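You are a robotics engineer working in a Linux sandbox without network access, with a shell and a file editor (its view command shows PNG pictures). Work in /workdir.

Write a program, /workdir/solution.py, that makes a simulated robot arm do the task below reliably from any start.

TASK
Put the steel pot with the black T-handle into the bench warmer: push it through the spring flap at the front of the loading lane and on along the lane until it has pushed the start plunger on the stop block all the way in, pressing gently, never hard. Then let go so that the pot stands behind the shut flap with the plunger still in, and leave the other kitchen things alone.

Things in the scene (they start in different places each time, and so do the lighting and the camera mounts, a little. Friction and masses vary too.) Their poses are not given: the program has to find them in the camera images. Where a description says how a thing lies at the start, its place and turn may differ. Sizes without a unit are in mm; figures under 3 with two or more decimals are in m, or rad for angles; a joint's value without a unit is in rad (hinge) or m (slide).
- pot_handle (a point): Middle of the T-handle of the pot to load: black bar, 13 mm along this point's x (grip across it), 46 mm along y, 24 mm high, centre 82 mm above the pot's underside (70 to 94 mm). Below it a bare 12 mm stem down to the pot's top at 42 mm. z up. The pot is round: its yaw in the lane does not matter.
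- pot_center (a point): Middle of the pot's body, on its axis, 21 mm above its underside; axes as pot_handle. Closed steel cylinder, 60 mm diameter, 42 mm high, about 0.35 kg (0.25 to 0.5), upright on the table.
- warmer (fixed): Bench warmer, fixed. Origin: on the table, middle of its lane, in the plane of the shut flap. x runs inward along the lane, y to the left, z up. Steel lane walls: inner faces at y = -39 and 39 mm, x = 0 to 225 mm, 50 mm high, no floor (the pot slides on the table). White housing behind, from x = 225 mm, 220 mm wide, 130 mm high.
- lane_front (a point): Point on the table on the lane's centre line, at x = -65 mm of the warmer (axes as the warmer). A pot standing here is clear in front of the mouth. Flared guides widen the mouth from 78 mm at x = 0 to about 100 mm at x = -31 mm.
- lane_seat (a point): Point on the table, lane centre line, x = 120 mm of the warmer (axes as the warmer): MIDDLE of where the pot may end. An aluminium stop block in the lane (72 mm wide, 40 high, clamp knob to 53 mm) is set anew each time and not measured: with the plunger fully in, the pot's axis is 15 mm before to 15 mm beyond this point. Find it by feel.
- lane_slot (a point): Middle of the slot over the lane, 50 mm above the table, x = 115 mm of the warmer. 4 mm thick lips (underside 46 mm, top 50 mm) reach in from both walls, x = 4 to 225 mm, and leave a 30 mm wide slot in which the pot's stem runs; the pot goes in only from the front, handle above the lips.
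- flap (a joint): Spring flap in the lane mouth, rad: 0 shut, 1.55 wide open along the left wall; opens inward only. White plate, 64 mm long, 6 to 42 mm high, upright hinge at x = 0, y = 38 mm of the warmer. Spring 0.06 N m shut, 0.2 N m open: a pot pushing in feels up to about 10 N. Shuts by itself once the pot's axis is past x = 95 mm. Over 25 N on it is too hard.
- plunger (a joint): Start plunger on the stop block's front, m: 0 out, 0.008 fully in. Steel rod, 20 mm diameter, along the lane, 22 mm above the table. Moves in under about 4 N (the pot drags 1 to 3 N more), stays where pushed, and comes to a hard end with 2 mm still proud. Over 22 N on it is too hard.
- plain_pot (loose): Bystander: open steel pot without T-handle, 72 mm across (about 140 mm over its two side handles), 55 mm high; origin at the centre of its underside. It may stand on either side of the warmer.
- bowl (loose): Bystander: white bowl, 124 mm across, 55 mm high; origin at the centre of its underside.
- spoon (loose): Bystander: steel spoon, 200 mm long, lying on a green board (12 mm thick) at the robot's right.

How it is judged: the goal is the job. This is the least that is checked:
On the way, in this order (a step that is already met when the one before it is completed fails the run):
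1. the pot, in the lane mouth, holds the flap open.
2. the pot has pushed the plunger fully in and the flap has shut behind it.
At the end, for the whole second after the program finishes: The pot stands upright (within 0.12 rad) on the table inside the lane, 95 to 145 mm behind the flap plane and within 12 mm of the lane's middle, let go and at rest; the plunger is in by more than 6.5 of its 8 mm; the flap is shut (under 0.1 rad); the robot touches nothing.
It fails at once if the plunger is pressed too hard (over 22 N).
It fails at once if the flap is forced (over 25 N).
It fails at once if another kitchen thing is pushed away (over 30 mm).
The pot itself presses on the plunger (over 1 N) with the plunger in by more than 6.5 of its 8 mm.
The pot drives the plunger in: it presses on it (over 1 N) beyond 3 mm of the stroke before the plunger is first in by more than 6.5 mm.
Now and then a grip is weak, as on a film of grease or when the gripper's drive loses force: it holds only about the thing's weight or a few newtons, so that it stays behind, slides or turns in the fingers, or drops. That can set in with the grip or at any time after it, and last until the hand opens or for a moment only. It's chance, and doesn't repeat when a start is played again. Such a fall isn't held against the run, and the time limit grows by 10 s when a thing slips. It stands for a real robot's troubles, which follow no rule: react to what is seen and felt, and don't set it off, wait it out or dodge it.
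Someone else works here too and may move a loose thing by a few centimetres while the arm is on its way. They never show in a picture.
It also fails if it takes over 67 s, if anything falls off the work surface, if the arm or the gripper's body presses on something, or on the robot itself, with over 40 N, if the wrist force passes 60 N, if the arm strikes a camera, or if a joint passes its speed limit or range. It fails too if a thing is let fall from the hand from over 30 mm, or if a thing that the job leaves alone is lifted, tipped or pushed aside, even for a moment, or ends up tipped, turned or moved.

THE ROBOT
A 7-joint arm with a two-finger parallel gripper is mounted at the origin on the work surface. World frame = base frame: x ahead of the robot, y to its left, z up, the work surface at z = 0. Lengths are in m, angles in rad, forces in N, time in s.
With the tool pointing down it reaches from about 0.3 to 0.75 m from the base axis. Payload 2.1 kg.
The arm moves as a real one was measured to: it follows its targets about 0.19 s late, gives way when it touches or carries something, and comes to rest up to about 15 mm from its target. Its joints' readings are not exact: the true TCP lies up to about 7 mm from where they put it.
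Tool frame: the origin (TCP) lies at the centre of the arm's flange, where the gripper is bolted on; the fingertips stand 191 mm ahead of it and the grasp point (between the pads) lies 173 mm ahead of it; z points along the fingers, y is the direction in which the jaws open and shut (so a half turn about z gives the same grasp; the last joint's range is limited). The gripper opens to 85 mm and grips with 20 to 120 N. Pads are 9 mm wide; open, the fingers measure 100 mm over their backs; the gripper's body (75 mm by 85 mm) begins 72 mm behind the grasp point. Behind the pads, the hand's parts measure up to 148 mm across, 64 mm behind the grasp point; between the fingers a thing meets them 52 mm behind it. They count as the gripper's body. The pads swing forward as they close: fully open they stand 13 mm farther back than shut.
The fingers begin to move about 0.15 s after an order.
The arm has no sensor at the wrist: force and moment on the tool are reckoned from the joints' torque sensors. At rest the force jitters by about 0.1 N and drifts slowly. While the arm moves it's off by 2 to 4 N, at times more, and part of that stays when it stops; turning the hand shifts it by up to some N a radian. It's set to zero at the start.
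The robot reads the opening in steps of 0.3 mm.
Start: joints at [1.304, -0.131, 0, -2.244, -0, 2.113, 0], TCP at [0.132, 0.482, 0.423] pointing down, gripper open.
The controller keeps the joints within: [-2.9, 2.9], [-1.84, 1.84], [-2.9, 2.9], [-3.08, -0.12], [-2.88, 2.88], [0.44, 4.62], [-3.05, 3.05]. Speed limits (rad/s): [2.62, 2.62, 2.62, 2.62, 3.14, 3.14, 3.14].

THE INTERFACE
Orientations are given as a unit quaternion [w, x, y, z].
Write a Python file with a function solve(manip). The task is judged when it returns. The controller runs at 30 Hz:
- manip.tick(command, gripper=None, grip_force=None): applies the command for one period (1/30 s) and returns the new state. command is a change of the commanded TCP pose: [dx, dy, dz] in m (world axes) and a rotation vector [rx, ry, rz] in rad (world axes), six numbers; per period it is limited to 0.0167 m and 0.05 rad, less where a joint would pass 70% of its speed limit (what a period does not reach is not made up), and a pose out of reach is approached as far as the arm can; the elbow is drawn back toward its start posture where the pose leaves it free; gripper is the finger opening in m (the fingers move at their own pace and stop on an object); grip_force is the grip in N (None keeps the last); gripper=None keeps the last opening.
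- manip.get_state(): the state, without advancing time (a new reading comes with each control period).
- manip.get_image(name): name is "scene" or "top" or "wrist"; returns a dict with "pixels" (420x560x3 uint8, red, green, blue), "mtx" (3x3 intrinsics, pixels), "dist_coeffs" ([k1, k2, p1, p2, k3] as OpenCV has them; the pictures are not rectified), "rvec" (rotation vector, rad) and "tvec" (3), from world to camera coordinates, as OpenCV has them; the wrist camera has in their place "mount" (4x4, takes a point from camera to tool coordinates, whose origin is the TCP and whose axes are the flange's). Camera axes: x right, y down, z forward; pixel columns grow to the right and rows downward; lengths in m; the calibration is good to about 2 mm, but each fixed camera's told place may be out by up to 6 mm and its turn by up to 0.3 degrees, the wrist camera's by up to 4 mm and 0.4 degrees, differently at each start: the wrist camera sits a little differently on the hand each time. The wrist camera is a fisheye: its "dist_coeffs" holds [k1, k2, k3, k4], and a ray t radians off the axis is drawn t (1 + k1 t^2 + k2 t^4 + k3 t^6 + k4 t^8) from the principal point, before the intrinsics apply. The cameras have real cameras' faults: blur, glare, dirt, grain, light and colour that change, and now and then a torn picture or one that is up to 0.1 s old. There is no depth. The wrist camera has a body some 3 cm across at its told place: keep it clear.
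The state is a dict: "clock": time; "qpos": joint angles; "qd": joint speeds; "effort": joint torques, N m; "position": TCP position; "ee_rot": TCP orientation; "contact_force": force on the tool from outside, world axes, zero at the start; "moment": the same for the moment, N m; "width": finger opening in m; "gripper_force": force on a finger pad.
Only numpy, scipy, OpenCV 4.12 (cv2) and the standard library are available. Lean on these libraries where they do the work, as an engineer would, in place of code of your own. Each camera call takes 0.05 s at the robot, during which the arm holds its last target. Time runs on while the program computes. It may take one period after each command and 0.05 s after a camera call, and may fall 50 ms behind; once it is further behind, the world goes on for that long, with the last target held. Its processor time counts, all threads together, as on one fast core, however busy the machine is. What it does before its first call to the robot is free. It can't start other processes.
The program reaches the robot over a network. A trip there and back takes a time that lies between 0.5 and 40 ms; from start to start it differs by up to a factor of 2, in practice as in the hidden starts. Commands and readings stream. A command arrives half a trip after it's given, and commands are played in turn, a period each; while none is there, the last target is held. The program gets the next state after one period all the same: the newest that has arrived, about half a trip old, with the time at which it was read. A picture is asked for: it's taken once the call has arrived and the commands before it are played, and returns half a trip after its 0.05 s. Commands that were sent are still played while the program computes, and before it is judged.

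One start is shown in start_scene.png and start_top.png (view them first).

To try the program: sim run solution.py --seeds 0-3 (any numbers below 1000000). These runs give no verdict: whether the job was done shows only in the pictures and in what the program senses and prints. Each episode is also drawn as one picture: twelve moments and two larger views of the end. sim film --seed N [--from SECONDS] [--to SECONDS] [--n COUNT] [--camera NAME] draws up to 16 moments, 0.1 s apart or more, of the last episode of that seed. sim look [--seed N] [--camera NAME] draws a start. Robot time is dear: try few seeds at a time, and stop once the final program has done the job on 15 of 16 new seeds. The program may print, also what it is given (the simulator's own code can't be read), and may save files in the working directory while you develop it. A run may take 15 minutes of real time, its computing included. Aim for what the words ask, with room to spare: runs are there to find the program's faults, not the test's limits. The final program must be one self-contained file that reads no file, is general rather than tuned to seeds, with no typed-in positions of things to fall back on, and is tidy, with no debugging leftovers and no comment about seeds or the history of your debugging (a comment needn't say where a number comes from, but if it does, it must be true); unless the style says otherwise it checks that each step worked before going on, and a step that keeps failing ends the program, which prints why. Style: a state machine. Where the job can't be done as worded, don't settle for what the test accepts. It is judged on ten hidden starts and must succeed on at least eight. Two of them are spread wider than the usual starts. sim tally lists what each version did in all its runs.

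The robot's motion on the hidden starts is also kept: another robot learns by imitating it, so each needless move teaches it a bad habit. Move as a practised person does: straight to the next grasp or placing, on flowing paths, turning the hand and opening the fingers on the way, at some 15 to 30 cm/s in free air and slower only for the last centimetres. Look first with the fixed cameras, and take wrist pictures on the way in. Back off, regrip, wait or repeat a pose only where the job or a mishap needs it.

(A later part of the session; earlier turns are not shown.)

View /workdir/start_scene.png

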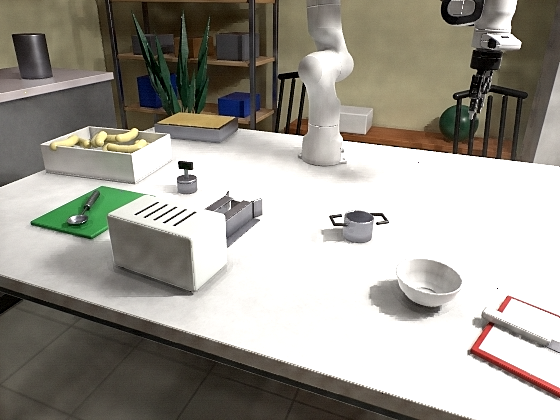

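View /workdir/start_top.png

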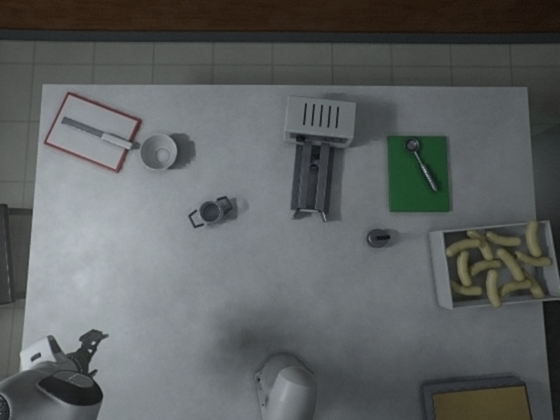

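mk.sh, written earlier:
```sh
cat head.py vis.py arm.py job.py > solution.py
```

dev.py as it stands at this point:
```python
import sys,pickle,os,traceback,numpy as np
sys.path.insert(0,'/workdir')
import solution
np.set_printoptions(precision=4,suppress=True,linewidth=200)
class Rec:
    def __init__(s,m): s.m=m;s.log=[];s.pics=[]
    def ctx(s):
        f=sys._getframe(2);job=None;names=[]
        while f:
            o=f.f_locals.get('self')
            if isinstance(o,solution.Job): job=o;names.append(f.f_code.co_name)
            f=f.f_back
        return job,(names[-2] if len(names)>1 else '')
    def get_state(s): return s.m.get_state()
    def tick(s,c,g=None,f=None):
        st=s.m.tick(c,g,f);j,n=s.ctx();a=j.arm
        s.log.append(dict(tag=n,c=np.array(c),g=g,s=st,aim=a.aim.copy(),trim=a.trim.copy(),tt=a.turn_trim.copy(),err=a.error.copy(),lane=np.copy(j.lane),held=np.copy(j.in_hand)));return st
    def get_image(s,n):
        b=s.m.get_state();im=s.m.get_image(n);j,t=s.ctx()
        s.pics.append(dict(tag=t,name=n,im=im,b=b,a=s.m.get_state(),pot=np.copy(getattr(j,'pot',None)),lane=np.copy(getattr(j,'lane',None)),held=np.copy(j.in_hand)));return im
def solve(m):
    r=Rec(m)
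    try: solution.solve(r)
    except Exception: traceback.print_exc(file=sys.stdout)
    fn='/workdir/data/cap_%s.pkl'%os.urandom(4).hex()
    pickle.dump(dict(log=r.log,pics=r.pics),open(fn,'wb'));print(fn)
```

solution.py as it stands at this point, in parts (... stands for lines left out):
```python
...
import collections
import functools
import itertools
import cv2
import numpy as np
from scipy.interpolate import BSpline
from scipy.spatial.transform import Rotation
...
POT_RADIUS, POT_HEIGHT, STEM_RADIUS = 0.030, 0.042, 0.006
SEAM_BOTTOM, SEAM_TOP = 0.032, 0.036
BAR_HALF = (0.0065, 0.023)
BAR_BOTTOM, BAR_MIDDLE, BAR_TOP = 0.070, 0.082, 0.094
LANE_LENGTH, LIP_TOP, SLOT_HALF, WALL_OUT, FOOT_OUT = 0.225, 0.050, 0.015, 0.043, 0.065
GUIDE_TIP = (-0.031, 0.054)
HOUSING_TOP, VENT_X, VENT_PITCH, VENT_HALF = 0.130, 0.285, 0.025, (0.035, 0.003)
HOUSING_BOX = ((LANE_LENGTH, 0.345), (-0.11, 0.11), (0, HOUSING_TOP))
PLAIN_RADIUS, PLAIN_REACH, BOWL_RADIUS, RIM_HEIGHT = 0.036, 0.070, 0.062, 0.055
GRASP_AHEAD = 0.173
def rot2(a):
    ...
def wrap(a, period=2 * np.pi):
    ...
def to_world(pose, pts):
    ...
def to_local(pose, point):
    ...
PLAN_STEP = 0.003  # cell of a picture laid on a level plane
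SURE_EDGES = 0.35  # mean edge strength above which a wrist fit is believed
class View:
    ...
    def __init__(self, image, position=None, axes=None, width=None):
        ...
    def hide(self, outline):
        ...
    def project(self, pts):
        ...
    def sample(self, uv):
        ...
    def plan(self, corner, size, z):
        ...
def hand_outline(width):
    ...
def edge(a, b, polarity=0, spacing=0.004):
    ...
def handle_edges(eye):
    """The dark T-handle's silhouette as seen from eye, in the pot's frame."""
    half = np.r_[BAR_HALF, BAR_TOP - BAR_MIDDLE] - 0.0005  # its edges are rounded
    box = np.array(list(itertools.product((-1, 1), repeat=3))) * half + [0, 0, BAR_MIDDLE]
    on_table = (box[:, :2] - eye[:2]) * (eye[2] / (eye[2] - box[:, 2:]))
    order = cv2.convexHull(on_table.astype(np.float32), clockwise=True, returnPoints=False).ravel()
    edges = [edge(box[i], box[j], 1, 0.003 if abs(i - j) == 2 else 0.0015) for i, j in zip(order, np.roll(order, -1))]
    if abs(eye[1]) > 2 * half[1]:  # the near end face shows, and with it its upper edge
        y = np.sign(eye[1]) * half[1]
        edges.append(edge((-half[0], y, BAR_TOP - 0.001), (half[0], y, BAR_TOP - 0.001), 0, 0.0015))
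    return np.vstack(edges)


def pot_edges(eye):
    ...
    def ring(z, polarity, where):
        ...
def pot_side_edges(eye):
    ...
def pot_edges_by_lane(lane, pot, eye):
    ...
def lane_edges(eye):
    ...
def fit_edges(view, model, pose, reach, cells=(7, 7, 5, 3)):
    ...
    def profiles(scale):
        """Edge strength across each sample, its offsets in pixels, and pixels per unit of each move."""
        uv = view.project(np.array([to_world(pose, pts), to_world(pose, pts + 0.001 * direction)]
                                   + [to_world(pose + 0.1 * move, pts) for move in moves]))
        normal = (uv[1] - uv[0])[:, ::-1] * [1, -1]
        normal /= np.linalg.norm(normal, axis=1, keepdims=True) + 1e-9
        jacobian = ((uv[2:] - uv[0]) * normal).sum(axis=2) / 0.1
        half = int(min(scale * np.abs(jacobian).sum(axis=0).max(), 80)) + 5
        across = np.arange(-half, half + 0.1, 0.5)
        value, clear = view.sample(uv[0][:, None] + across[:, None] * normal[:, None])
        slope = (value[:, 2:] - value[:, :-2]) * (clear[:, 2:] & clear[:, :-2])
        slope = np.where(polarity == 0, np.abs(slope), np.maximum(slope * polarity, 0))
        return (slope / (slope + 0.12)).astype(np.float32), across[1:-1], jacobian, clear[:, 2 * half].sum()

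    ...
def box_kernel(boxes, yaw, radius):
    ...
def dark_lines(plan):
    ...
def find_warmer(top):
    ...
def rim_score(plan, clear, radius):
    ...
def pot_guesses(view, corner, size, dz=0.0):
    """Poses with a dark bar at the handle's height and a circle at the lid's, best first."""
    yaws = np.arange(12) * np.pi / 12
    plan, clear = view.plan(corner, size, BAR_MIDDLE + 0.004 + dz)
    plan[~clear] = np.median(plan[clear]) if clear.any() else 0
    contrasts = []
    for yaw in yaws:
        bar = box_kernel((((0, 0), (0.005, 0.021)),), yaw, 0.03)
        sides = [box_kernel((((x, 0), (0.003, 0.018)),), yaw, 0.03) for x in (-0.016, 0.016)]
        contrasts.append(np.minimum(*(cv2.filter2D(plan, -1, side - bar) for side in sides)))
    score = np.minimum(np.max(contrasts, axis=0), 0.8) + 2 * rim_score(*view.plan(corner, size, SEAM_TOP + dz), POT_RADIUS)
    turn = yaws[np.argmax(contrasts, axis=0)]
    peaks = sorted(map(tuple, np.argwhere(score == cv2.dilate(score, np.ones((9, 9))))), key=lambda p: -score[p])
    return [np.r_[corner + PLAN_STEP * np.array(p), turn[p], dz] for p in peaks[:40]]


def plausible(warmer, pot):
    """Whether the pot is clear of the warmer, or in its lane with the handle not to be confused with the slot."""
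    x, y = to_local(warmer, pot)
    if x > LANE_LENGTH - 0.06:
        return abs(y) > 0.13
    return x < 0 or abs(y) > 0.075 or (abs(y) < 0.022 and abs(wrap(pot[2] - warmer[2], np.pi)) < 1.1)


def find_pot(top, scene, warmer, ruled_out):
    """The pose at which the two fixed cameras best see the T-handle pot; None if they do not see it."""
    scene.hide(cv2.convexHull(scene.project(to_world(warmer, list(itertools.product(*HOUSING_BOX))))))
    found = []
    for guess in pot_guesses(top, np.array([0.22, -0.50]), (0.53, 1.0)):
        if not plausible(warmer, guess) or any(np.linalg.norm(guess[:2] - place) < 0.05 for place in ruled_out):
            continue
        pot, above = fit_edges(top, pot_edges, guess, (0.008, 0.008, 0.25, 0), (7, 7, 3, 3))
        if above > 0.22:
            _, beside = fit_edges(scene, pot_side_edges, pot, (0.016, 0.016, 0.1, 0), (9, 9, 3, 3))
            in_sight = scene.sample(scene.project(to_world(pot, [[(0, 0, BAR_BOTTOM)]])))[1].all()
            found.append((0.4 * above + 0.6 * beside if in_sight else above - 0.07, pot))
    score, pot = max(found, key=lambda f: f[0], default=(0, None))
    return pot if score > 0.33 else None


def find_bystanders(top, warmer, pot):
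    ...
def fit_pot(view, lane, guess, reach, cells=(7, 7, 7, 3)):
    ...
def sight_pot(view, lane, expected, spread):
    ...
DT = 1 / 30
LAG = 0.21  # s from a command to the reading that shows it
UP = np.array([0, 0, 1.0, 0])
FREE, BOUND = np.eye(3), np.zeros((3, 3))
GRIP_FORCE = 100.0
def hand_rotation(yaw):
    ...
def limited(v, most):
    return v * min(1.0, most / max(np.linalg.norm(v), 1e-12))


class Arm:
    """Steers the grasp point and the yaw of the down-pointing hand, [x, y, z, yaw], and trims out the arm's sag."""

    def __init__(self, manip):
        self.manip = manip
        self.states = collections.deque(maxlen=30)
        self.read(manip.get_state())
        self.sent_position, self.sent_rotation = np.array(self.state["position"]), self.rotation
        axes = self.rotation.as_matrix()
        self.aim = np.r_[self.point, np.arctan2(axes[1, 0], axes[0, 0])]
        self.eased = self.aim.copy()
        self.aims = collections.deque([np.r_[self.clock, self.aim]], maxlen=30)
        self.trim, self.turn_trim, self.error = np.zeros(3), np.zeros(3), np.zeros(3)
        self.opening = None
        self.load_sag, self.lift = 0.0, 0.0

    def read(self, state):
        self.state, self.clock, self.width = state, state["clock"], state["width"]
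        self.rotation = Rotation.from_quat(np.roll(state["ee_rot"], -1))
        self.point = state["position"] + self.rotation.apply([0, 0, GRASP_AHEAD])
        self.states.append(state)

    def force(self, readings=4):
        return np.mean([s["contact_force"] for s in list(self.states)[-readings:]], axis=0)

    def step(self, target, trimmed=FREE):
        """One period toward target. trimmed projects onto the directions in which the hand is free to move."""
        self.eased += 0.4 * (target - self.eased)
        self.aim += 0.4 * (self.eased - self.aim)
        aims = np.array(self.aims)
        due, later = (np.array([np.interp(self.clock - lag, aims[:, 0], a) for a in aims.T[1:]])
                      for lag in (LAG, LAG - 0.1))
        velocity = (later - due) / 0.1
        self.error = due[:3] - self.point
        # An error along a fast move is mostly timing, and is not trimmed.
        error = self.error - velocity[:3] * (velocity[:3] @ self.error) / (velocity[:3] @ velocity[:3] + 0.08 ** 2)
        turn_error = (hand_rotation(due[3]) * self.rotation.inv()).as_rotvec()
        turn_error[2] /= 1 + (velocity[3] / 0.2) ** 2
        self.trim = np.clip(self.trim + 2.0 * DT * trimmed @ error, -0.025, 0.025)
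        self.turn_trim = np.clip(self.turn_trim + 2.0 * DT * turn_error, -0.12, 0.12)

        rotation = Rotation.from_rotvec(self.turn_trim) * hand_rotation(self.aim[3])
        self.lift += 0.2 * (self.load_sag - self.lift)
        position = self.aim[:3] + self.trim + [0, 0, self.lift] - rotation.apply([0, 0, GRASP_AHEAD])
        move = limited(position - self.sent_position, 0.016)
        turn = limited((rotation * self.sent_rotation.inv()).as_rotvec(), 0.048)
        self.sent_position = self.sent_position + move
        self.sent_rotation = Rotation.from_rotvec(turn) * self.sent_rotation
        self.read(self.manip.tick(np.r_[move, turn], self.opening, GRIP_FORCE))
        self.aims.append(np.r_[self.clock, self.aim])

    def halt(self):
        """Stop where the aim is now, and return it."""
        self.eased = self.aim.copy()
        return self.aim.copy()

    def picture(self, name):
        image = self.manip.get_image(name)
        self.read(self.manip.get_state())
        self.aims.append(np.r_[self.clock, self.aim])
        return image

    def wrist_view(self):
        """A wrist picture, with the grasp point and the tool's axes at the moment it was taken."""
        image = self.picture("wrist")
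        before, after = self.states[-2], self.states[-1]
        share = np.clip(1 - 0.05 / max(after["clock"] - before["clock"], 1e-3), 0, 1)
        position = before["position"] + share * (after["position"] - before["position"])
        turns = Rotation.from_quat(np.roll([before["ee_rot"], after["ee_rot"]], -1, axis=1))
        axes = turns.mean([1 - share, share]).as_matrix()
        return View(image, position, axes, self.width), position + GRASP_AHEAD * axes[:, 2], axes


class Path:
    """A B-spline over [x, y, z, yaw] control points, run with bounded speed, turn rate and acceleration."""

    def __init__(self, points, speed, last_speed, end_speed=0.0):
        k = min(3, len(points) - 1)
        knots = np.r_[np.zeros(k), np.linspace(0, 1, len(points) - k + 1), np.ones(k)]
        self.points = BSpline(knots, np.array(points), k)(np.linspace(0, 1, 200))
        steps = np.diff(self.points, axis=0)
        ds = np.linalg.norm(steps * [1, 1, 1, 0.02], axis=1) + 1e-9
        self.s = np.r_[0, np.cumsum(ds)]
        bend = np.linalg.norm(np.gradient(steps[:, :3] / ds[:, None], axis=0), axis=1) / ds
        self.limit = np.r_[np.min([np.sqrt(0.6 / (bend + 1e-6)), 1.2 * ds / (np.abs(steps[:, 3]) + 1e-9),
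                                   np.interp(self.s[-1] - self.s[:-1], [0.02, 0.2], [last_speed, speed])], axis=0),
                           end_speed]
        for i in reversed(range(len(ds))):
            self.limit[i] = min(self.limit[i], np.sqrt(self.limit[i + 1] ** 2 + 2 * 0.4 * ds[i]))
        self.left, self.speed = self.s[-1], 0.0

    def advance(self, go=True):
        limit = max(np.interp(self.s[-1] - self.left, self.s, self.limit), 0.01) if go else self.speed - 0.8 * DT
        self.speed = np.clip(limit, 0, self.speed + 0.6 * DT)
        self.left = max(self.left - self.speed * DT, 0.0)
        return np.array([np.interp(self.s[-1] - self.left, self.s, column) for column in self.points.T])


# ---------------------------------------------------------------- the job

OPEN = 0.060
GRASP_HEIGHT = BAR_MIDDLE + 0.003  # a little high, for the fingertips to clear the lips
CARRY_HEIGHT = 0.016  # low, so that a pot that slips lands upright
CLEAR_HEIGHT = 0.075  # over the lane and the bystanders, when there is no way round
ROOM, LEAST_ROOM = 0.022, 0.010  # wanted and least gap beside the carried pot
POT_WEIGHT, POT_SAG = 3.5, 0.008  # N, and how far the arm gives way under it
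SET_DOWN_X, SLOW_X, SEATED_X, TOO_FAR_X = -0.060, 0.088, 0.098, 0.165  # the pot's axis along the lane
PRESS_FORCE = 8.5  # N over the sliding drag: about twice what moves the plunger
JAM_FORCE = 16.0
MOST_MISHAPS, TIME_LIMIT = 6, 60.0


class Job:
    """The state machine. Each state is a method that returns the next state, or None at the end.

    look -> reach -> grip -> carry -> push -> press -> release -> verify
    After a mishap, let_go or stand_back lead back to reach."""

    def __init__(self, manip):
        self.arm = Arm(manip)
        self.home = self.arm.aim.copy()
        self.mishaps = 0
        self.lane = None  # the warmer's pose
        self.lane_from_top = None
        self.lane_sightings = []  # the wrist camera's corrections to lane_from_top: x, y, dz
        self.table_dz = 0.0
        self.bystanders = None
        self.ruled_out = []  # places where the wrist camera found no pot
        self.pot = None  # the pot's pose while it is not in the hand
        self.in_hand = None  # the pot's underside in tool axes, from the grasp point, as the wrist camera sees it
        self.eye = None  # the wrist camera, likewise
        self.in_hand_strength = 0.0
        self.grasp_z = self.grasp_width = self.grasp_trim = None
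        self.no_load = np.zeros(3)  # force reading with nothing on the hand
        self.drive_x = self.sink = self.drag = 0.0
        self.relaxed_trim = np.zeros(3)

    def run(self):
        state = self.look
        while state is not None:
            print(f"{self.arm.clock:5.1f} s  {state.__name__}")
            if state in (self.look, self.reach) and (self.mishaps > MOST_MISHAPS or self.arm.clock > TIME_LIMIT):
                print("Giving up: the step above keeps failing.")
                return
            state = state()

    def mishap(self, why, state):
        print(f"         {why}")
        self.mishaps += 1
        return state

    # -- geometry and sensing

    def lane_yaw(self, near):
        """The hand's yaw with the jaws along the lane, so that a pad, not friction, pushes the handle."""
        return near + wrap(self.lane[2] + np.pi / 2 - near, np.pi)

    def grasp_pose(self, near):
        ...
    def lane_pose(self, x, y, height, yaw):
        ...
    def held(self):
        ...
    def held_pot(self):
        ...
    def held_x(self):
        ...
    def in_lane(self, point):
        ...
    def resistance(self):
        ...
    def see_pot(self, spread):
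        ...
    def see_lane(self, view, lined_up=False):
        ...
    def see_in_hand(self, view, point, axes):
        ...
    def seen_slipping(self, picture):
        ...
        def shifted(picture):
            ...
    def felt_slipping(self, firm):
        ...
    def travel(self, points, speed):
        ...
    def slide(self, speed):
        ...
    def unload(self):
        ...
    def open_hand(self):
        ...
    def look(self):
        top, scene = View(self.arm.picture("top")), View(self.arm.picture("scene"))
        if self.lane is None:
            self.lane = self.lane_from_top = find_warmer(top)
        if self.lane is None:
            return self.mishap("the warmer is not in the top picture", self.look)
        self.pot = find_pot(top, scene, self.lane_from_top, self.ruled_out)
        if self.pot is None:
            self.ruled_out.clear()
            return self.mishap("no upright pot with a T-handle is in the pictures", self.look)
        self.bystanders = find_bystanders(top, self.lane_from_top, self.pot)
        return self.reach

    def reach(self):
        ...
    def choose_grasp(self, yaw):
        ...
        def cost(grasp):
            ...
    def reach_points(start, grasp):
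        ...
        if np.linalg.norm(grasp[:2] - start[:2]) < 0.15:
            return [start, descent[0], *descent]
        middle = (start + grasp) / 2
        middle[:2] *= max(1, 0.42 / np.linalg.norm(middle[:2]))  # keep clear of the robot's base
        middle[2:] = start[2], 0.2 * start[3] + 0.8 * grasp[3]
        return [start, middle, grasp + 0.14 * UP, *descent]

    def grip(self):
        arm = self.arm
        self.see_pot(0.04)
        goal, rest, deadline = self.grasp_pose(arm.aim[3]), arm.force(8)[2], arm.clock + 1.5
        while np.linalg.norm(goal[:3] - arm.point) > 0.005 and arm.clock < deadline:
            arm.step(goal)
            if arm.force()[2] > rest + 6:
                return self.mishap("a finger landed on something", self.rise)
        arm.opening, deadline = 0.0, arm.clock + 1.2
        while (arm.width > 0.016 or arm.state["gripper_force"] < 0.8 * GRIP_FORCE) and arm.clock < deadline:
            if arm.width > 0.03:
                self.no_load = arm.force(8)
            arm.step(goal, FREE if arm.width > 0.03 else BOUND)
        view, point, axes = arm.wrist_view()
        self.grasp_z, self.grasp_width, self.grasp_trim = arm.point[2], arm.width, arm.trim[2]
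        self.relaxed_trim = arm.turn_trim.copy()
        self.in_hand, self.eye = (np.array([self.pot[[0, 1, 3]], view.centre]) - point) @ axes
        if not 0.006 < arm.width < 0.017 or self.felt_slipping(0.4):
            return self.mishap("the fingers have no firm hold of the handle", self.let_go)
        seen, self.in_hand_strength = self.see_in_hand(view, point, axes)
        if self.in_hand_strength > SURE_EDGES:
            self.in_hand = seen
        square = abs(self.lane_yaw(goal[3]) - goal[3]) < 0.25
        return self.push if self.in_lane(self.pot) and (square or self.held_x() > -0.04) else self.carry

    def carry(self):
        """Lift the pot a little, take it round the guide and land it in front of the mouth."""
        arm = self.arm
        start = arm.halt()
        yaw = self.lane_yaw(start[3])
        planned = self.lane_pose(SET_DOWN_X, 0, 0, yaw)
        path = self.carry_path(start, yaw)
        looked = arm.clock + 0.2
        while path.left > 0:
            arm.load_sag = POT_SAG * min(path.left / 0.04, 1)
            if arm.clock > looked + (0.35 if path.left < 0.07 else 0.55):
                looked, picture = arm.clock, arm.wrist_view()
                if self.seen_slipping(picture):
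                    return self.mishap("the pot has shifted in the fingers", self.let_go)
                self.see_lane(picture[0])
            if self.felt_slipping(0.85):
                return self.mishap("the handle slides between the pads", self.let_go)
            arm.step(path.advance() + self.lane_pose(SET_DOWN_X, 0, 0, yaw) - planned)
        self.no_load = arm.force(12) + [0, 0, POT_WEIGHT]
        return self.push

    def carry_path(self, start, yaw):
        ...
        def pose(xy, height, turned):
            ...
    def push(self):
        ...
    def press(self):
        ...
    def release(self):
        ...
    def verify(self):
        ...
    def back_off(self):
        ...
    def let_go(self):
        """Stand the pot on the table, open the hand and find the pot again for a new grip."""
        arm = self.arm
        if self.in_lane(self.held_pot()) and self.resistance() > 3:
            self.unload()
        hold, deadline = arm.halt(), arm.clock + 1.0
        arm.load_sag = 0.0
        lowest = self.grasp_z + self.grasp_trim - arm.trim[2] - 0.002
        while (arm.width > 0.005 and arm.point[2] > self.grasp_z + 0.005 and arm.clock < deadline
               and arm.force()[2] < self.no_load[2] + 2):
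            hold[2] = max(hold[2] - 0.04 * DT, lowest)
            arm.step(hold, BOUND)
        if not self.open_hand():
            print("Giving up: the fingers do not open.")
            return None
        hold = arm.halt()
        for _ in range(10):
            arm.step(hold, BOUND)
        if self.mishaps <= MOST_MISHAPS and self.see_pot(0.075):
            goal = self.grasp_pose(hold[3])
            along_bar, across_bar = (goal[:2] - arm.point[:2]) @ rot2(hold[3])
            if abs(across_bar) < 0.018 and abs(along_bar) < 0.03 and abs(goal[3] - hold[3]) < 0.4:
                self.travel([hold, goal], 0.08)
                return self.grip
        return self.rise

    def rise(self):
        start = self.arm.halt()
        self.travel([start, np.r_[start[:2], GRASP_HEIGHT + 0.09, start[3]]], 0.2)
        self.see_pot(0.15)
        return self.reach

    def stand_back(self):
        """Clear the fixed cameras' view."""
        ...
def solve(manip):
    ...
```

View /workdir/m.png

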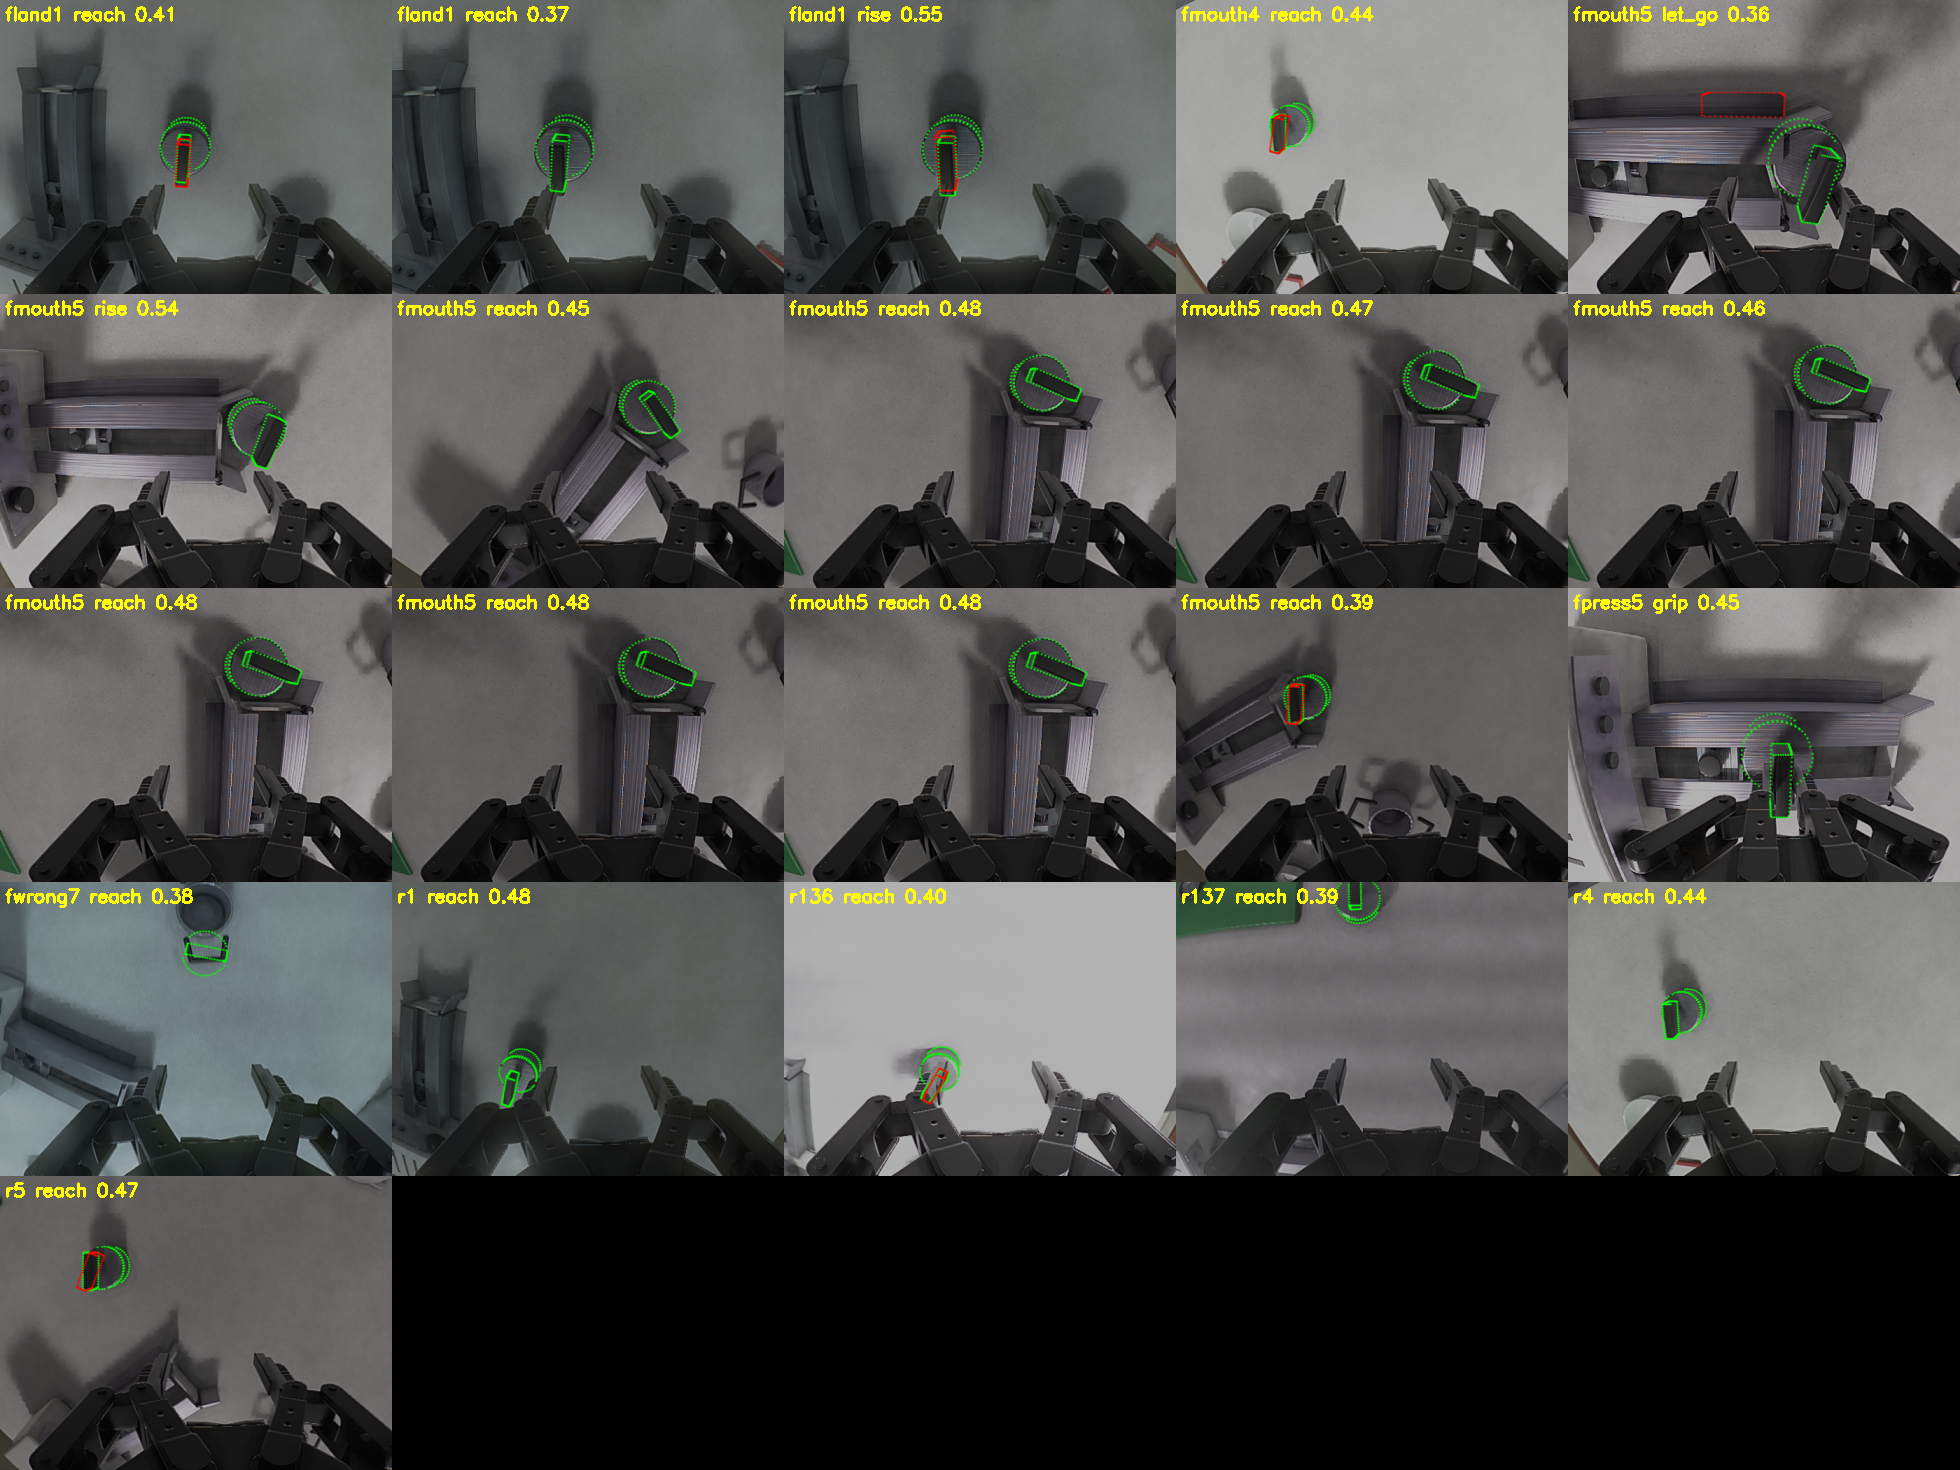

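```bash
cd /workdir; python3 - <<'E'
def R(a,b):
    global s
    assert a in s,a
    s=s.replace(a,b)
s=open('vis.py').read()
R("""    score = np.minimum(np.max(contrasts, axis=0), 0.8) + 2 * rim_score(*view.plan(corner, size, SEAM_TOP + dz), POT_RADIUS)
""","""    rims = rim_score(*view.plan(corner, size, SEAM_TOP + dz), POT_RADIUS)
    score = np.minimum(np.max(contrasts, axis=0), 0.8) + 2 * rims
""")
R("abs(y) > 0.075 or","abs(y) > 0.07 or")
R("def find_pot(top, scene, warmer, ruled_out):","def find_pot(top, scene, warmer, doubted):")
R(" or any(np.linalg.norm(guess[:2] - place) < 0.05 for place in ruled_out):",":")
R("""            found.append((0.4 * above + 0.6 * beside if in_sight else above - 0.07, pot))
""","""            doubt = 0.1 * sum(np.linalg.norm(pot[:2] - place) < 0.07 for place in doubted)
            found.append(((0.4 * above + 0.6 * beside if in_sight else above - 0.07) - doubt, pot))
""")
R('''    edges = [edge(box[i], box[j], 1, 0.003 if abs(i - j) == 2 else 0.0015) for''','''    # The short sides, which alone fix the place along the bar, are sampled more densely.
    edges = [edge(box[i], box[j], 1, 0.003 if abs(i - j) == 2 else 0.0015) for''')
R('"""Edge strength across each sample, its offsets in pixels, and pixels per unit of each move."""','"""Edge strength across each sample, the offsets in pixels, pixels per move, and the samples in sight."""')
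R("        k = 8\n","        k = 8  # every k-th cell is projected and the rest interpolated\n")
open('vis.py','w').write(s)
s=open('arm.py').read()
R("self.trim, self.turn_trim, self.error = np.zeros(3), np.zeros(3), np.zeros(3)","self.trim, self.turn_trim = np.zeros(3), np.zeros(3)")
R("""        self.error = due[:3] - self.point
        # An error along a fast move is mostly timing, and is not trimmed.
        error = self.error - velocity[:3] * (velocity[:3] @ self.error) / (velocity[:3] @ velocity[:3] + 0.08 ** 2)
""","""        error = due[:3] - self.point
        # An error along a fast move is mostly timing, and is not trimmed.
        error -= velocity[:3] * (velocity[:3] @ error) / (velocity[:3] @ velocity[:3] + 0.08 ** 2)
""")
R("self.load_sag, self.lift = 0.0, 0.0","self.load_sag, self.lift = 0.0, 0.0  # the sag expected under a load, and the lift eased in against it")
R("        self.eased = self.aim.copy()\n        self.aims","        self.eased = self.aim.copy()  # targets pass two low-pass stages: eased, then aim\n        self.aims")
R("""    def advance(self, go=True):
""","""    def advance(self, go=True):
        \"\"\"The pose one period further on; brakes to a stop while go is false.\"\"\"
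""")
open('arm.py','w').write(s)
s=open('job.py').read()
R("            self.ruled_out.clear()\n","");R("ruled_out","doubted")
R("    After a mishap, let_go or stand_back lead back to reach.","    After a mishap, back_off, let_go, rise and stand_back lead to a new grip, reach or look.")
R("        self.mishaps = 0\n","        self.mishaps = []\n")
R("self.mishaps += 1","self.mishaps.append(why)")
R('''            print(f"{self.arm.clock:5.1f} s  {state.__name__}")
            if state in (self.look, self.reach) and (self.mishaps > MOST_MISHAPS or self.arm.clock > TIME_LIMIT):
                print("Giving up: the step above keeps failing.")
                return
''','''            if state in (self.look, self.reach) and not self.may_retry():
                print(f"Giving up after {len(self.mishaps)} mishaps; the last: {self.mishaps[-1]}.")
                return
            print(f"{self.arm.clock:5.1f} s  {state.__name__}")
''')
R('''    # -- geometry and sensing
''','''    def may_retry(self):
        return len(self.mishaps) <= MOST_MISHAPS and self.arm.clock < TIME_LIMIT

    # -- geometry and sensing
''')
R("if self.mishaps <= MOST_MISHAPS and self.see_pot","if self.may_retry() and self.see_pot")
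R("        self.grasp_z = self.grasp_width = self.grasp_trim = None\n","        self.grasp_z = self.grasp_width = self.grasp_trim = None  # as they were when the fingers closed\n")
R("        self.drive_x = self.sink = self.drag = 0.0\n        self.relaxed_trim = np.zeros(3)\n","        self.drive_x = self.sink = 0.0  # the aim along the lane, and its height relative to grasp_z\n        self.drag = 0.0\n        self.relaxed_trim = np.zeros(3)  # the arm's turn_trim before it was loaded\n")
R('''            if arm.clock > looked + (0.35 if path.left < 0.07 else 0.55):
                looked, picture = arm.clock, arm.wrist_view()
                if self.seen_slipping(picture):
''','''            # High over other things there is nowhere to set the pot down, so a slip has to wait.
            can_stop = arm.aim[2] < self.grasp_z + 0.8 * CLEAR_HEIGHT or arm.width < EMPTY_WIDTH
            if arm.clock > looked + (0.35 if path.left < 0.07 else 0.55):
                looked, picture = arm.clock, arm.wrist_view()
                if can_stop and self.seen_slipping(picture):
''')
R("if self.felt_slipping(0.85):","if can_stop and self.felt_slipping(0.85):")
R("OPEN = 0.060\n","OPEN, EMPTY_WIDTH = 0.060, 0.006\n")
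R("if not 0.006 < arm.width < 0.017","if not EMPTY_WIDTH < arm.width < 0.017")
R("while (arm.width > 0.005 and","while (arm.width > EMPTY_WIDTH and")
R("hold, deadline = arm.halt(), arm.clock + 1.0\n","hold, deadline = arm.halt(), arm.clock + 3.0\n")
R('''               and arm.force()[2] < self.no_load[2] + 2):''','''               and (arm.force()[2] < self.no_load[2] + 2 or arm.point[2] > self.grasp_z + 0.025)):''')
R("    def grip(self):\n","    def grip(self):\n        \"\"\"Close on the handle, check the hold and note how the pot sits in the hand.\"\"\"\n")
R("    def rise(self):\n","    def rise(self):\n        \"\"\"Lift the open hand for a wider view of the pot.\"\"\"\n")
open('job.py','w').write(s)
E
sh mk.sh; sed -i 's/err=a.error.copy()/err=np.zeros(3)/' dev.py; awk 'length>120' solution.py; python3 -c "import solution"; sim run solution.py --seeds 1000-1003 | tee fin1.txt
```

```text
seed 1000: ran (13.77 s, 0.33 s of it while the program computed)
  peaks (forces smoothed over 0.04 s; joint_speed as a share of its limit): {'wrist_N': 11.17, 'joint_speed': 0.41}; upsets: ['pot was moved 30 mm at 1.6 s']
  printed:
      0.0 s  look
      0.1 s  reach
      3.5 s  grip
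      4.3 s  carry
      6.7 s  push
      8.9 s  press
             hard stop at 123 mm, 8.5 N over the drag
     10.6 s  release
     12.4 s  verify
    Done: the pot stands 119 mm behind the flap, -1 mm off the middle.
seed 1001: ran (15.22 s, 0.32 s of it while the program computed)
  peaks (forces smoothed over 0.04 s; joint_speed as a share of its limit): {'wrist_N': 12.62, 'joint_speed': 0.29}; upsets: ['pot was moved 31 mm at 3.3 s']
  printed:
      0.0 s  look
      0.1 s  reach
      4.7 s  grip
      5.5 s  carry
      8.6 s  push
     10.8 s  press
             hard stop at 108 mm, 8.6 N over the drag
     12.1 s  release
     13.9 s  verify
    Done: the pot stands 108 mm behind the flap, -3 mm off the middle.
seed 1002: ran (14.89 s, 0.31 s of it while the program computed)
  peaks (forces smoothed over 0.04 s; joint_speed as a share of its limit): {'wrist_N': 11.63, 'joint_speed': 0.49}
  printed:
      0.0 s  look
      0.1 s  reach
      5.0 s  grip
      5.8 s  carry
      7.9 s  push
     10.3 s  press
             hard stop at 116 mm, 8.6 N over the drag
     11.7 s  release
     13.5 s  verify
    Done: the pot stands 115 mm behind the flap, -3 mm off the middle.
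seed 1003: ran (15.38 s, 0.33 s of it while the program computed)
  peaks (forces smoothed over 0.04 s; joint_speed as a share of its limit): {'wrist_N': 11.74, 'joint_speed': 0.33}; upsets: ['pot was moved 34 mm at 3.2 s']
  printed:
      0.0 s  look
      0.1 s  reach
      5.0 s  grip
      5.8 s  carry
      8.0 s  push
     10.3 s  press
             hard stop at 127 mm, 8.9 N over the drag
     12.2 s  release
     14.0 s  verify
    Done: the pot stands 126 mm behind the flap, +0 mm off the middle.
seed 1000 drawn, picture: /workdir/pics/film_72_1000.png
seed 1001 drawn, picture: /workdir/pics/film_72_1001.png
seed 1002 drawn, picture: /workdir/pics/film_72_1002.png
seed 1003 drawn, picture: /workdir/pics/film_72_1003.png
4 run
```

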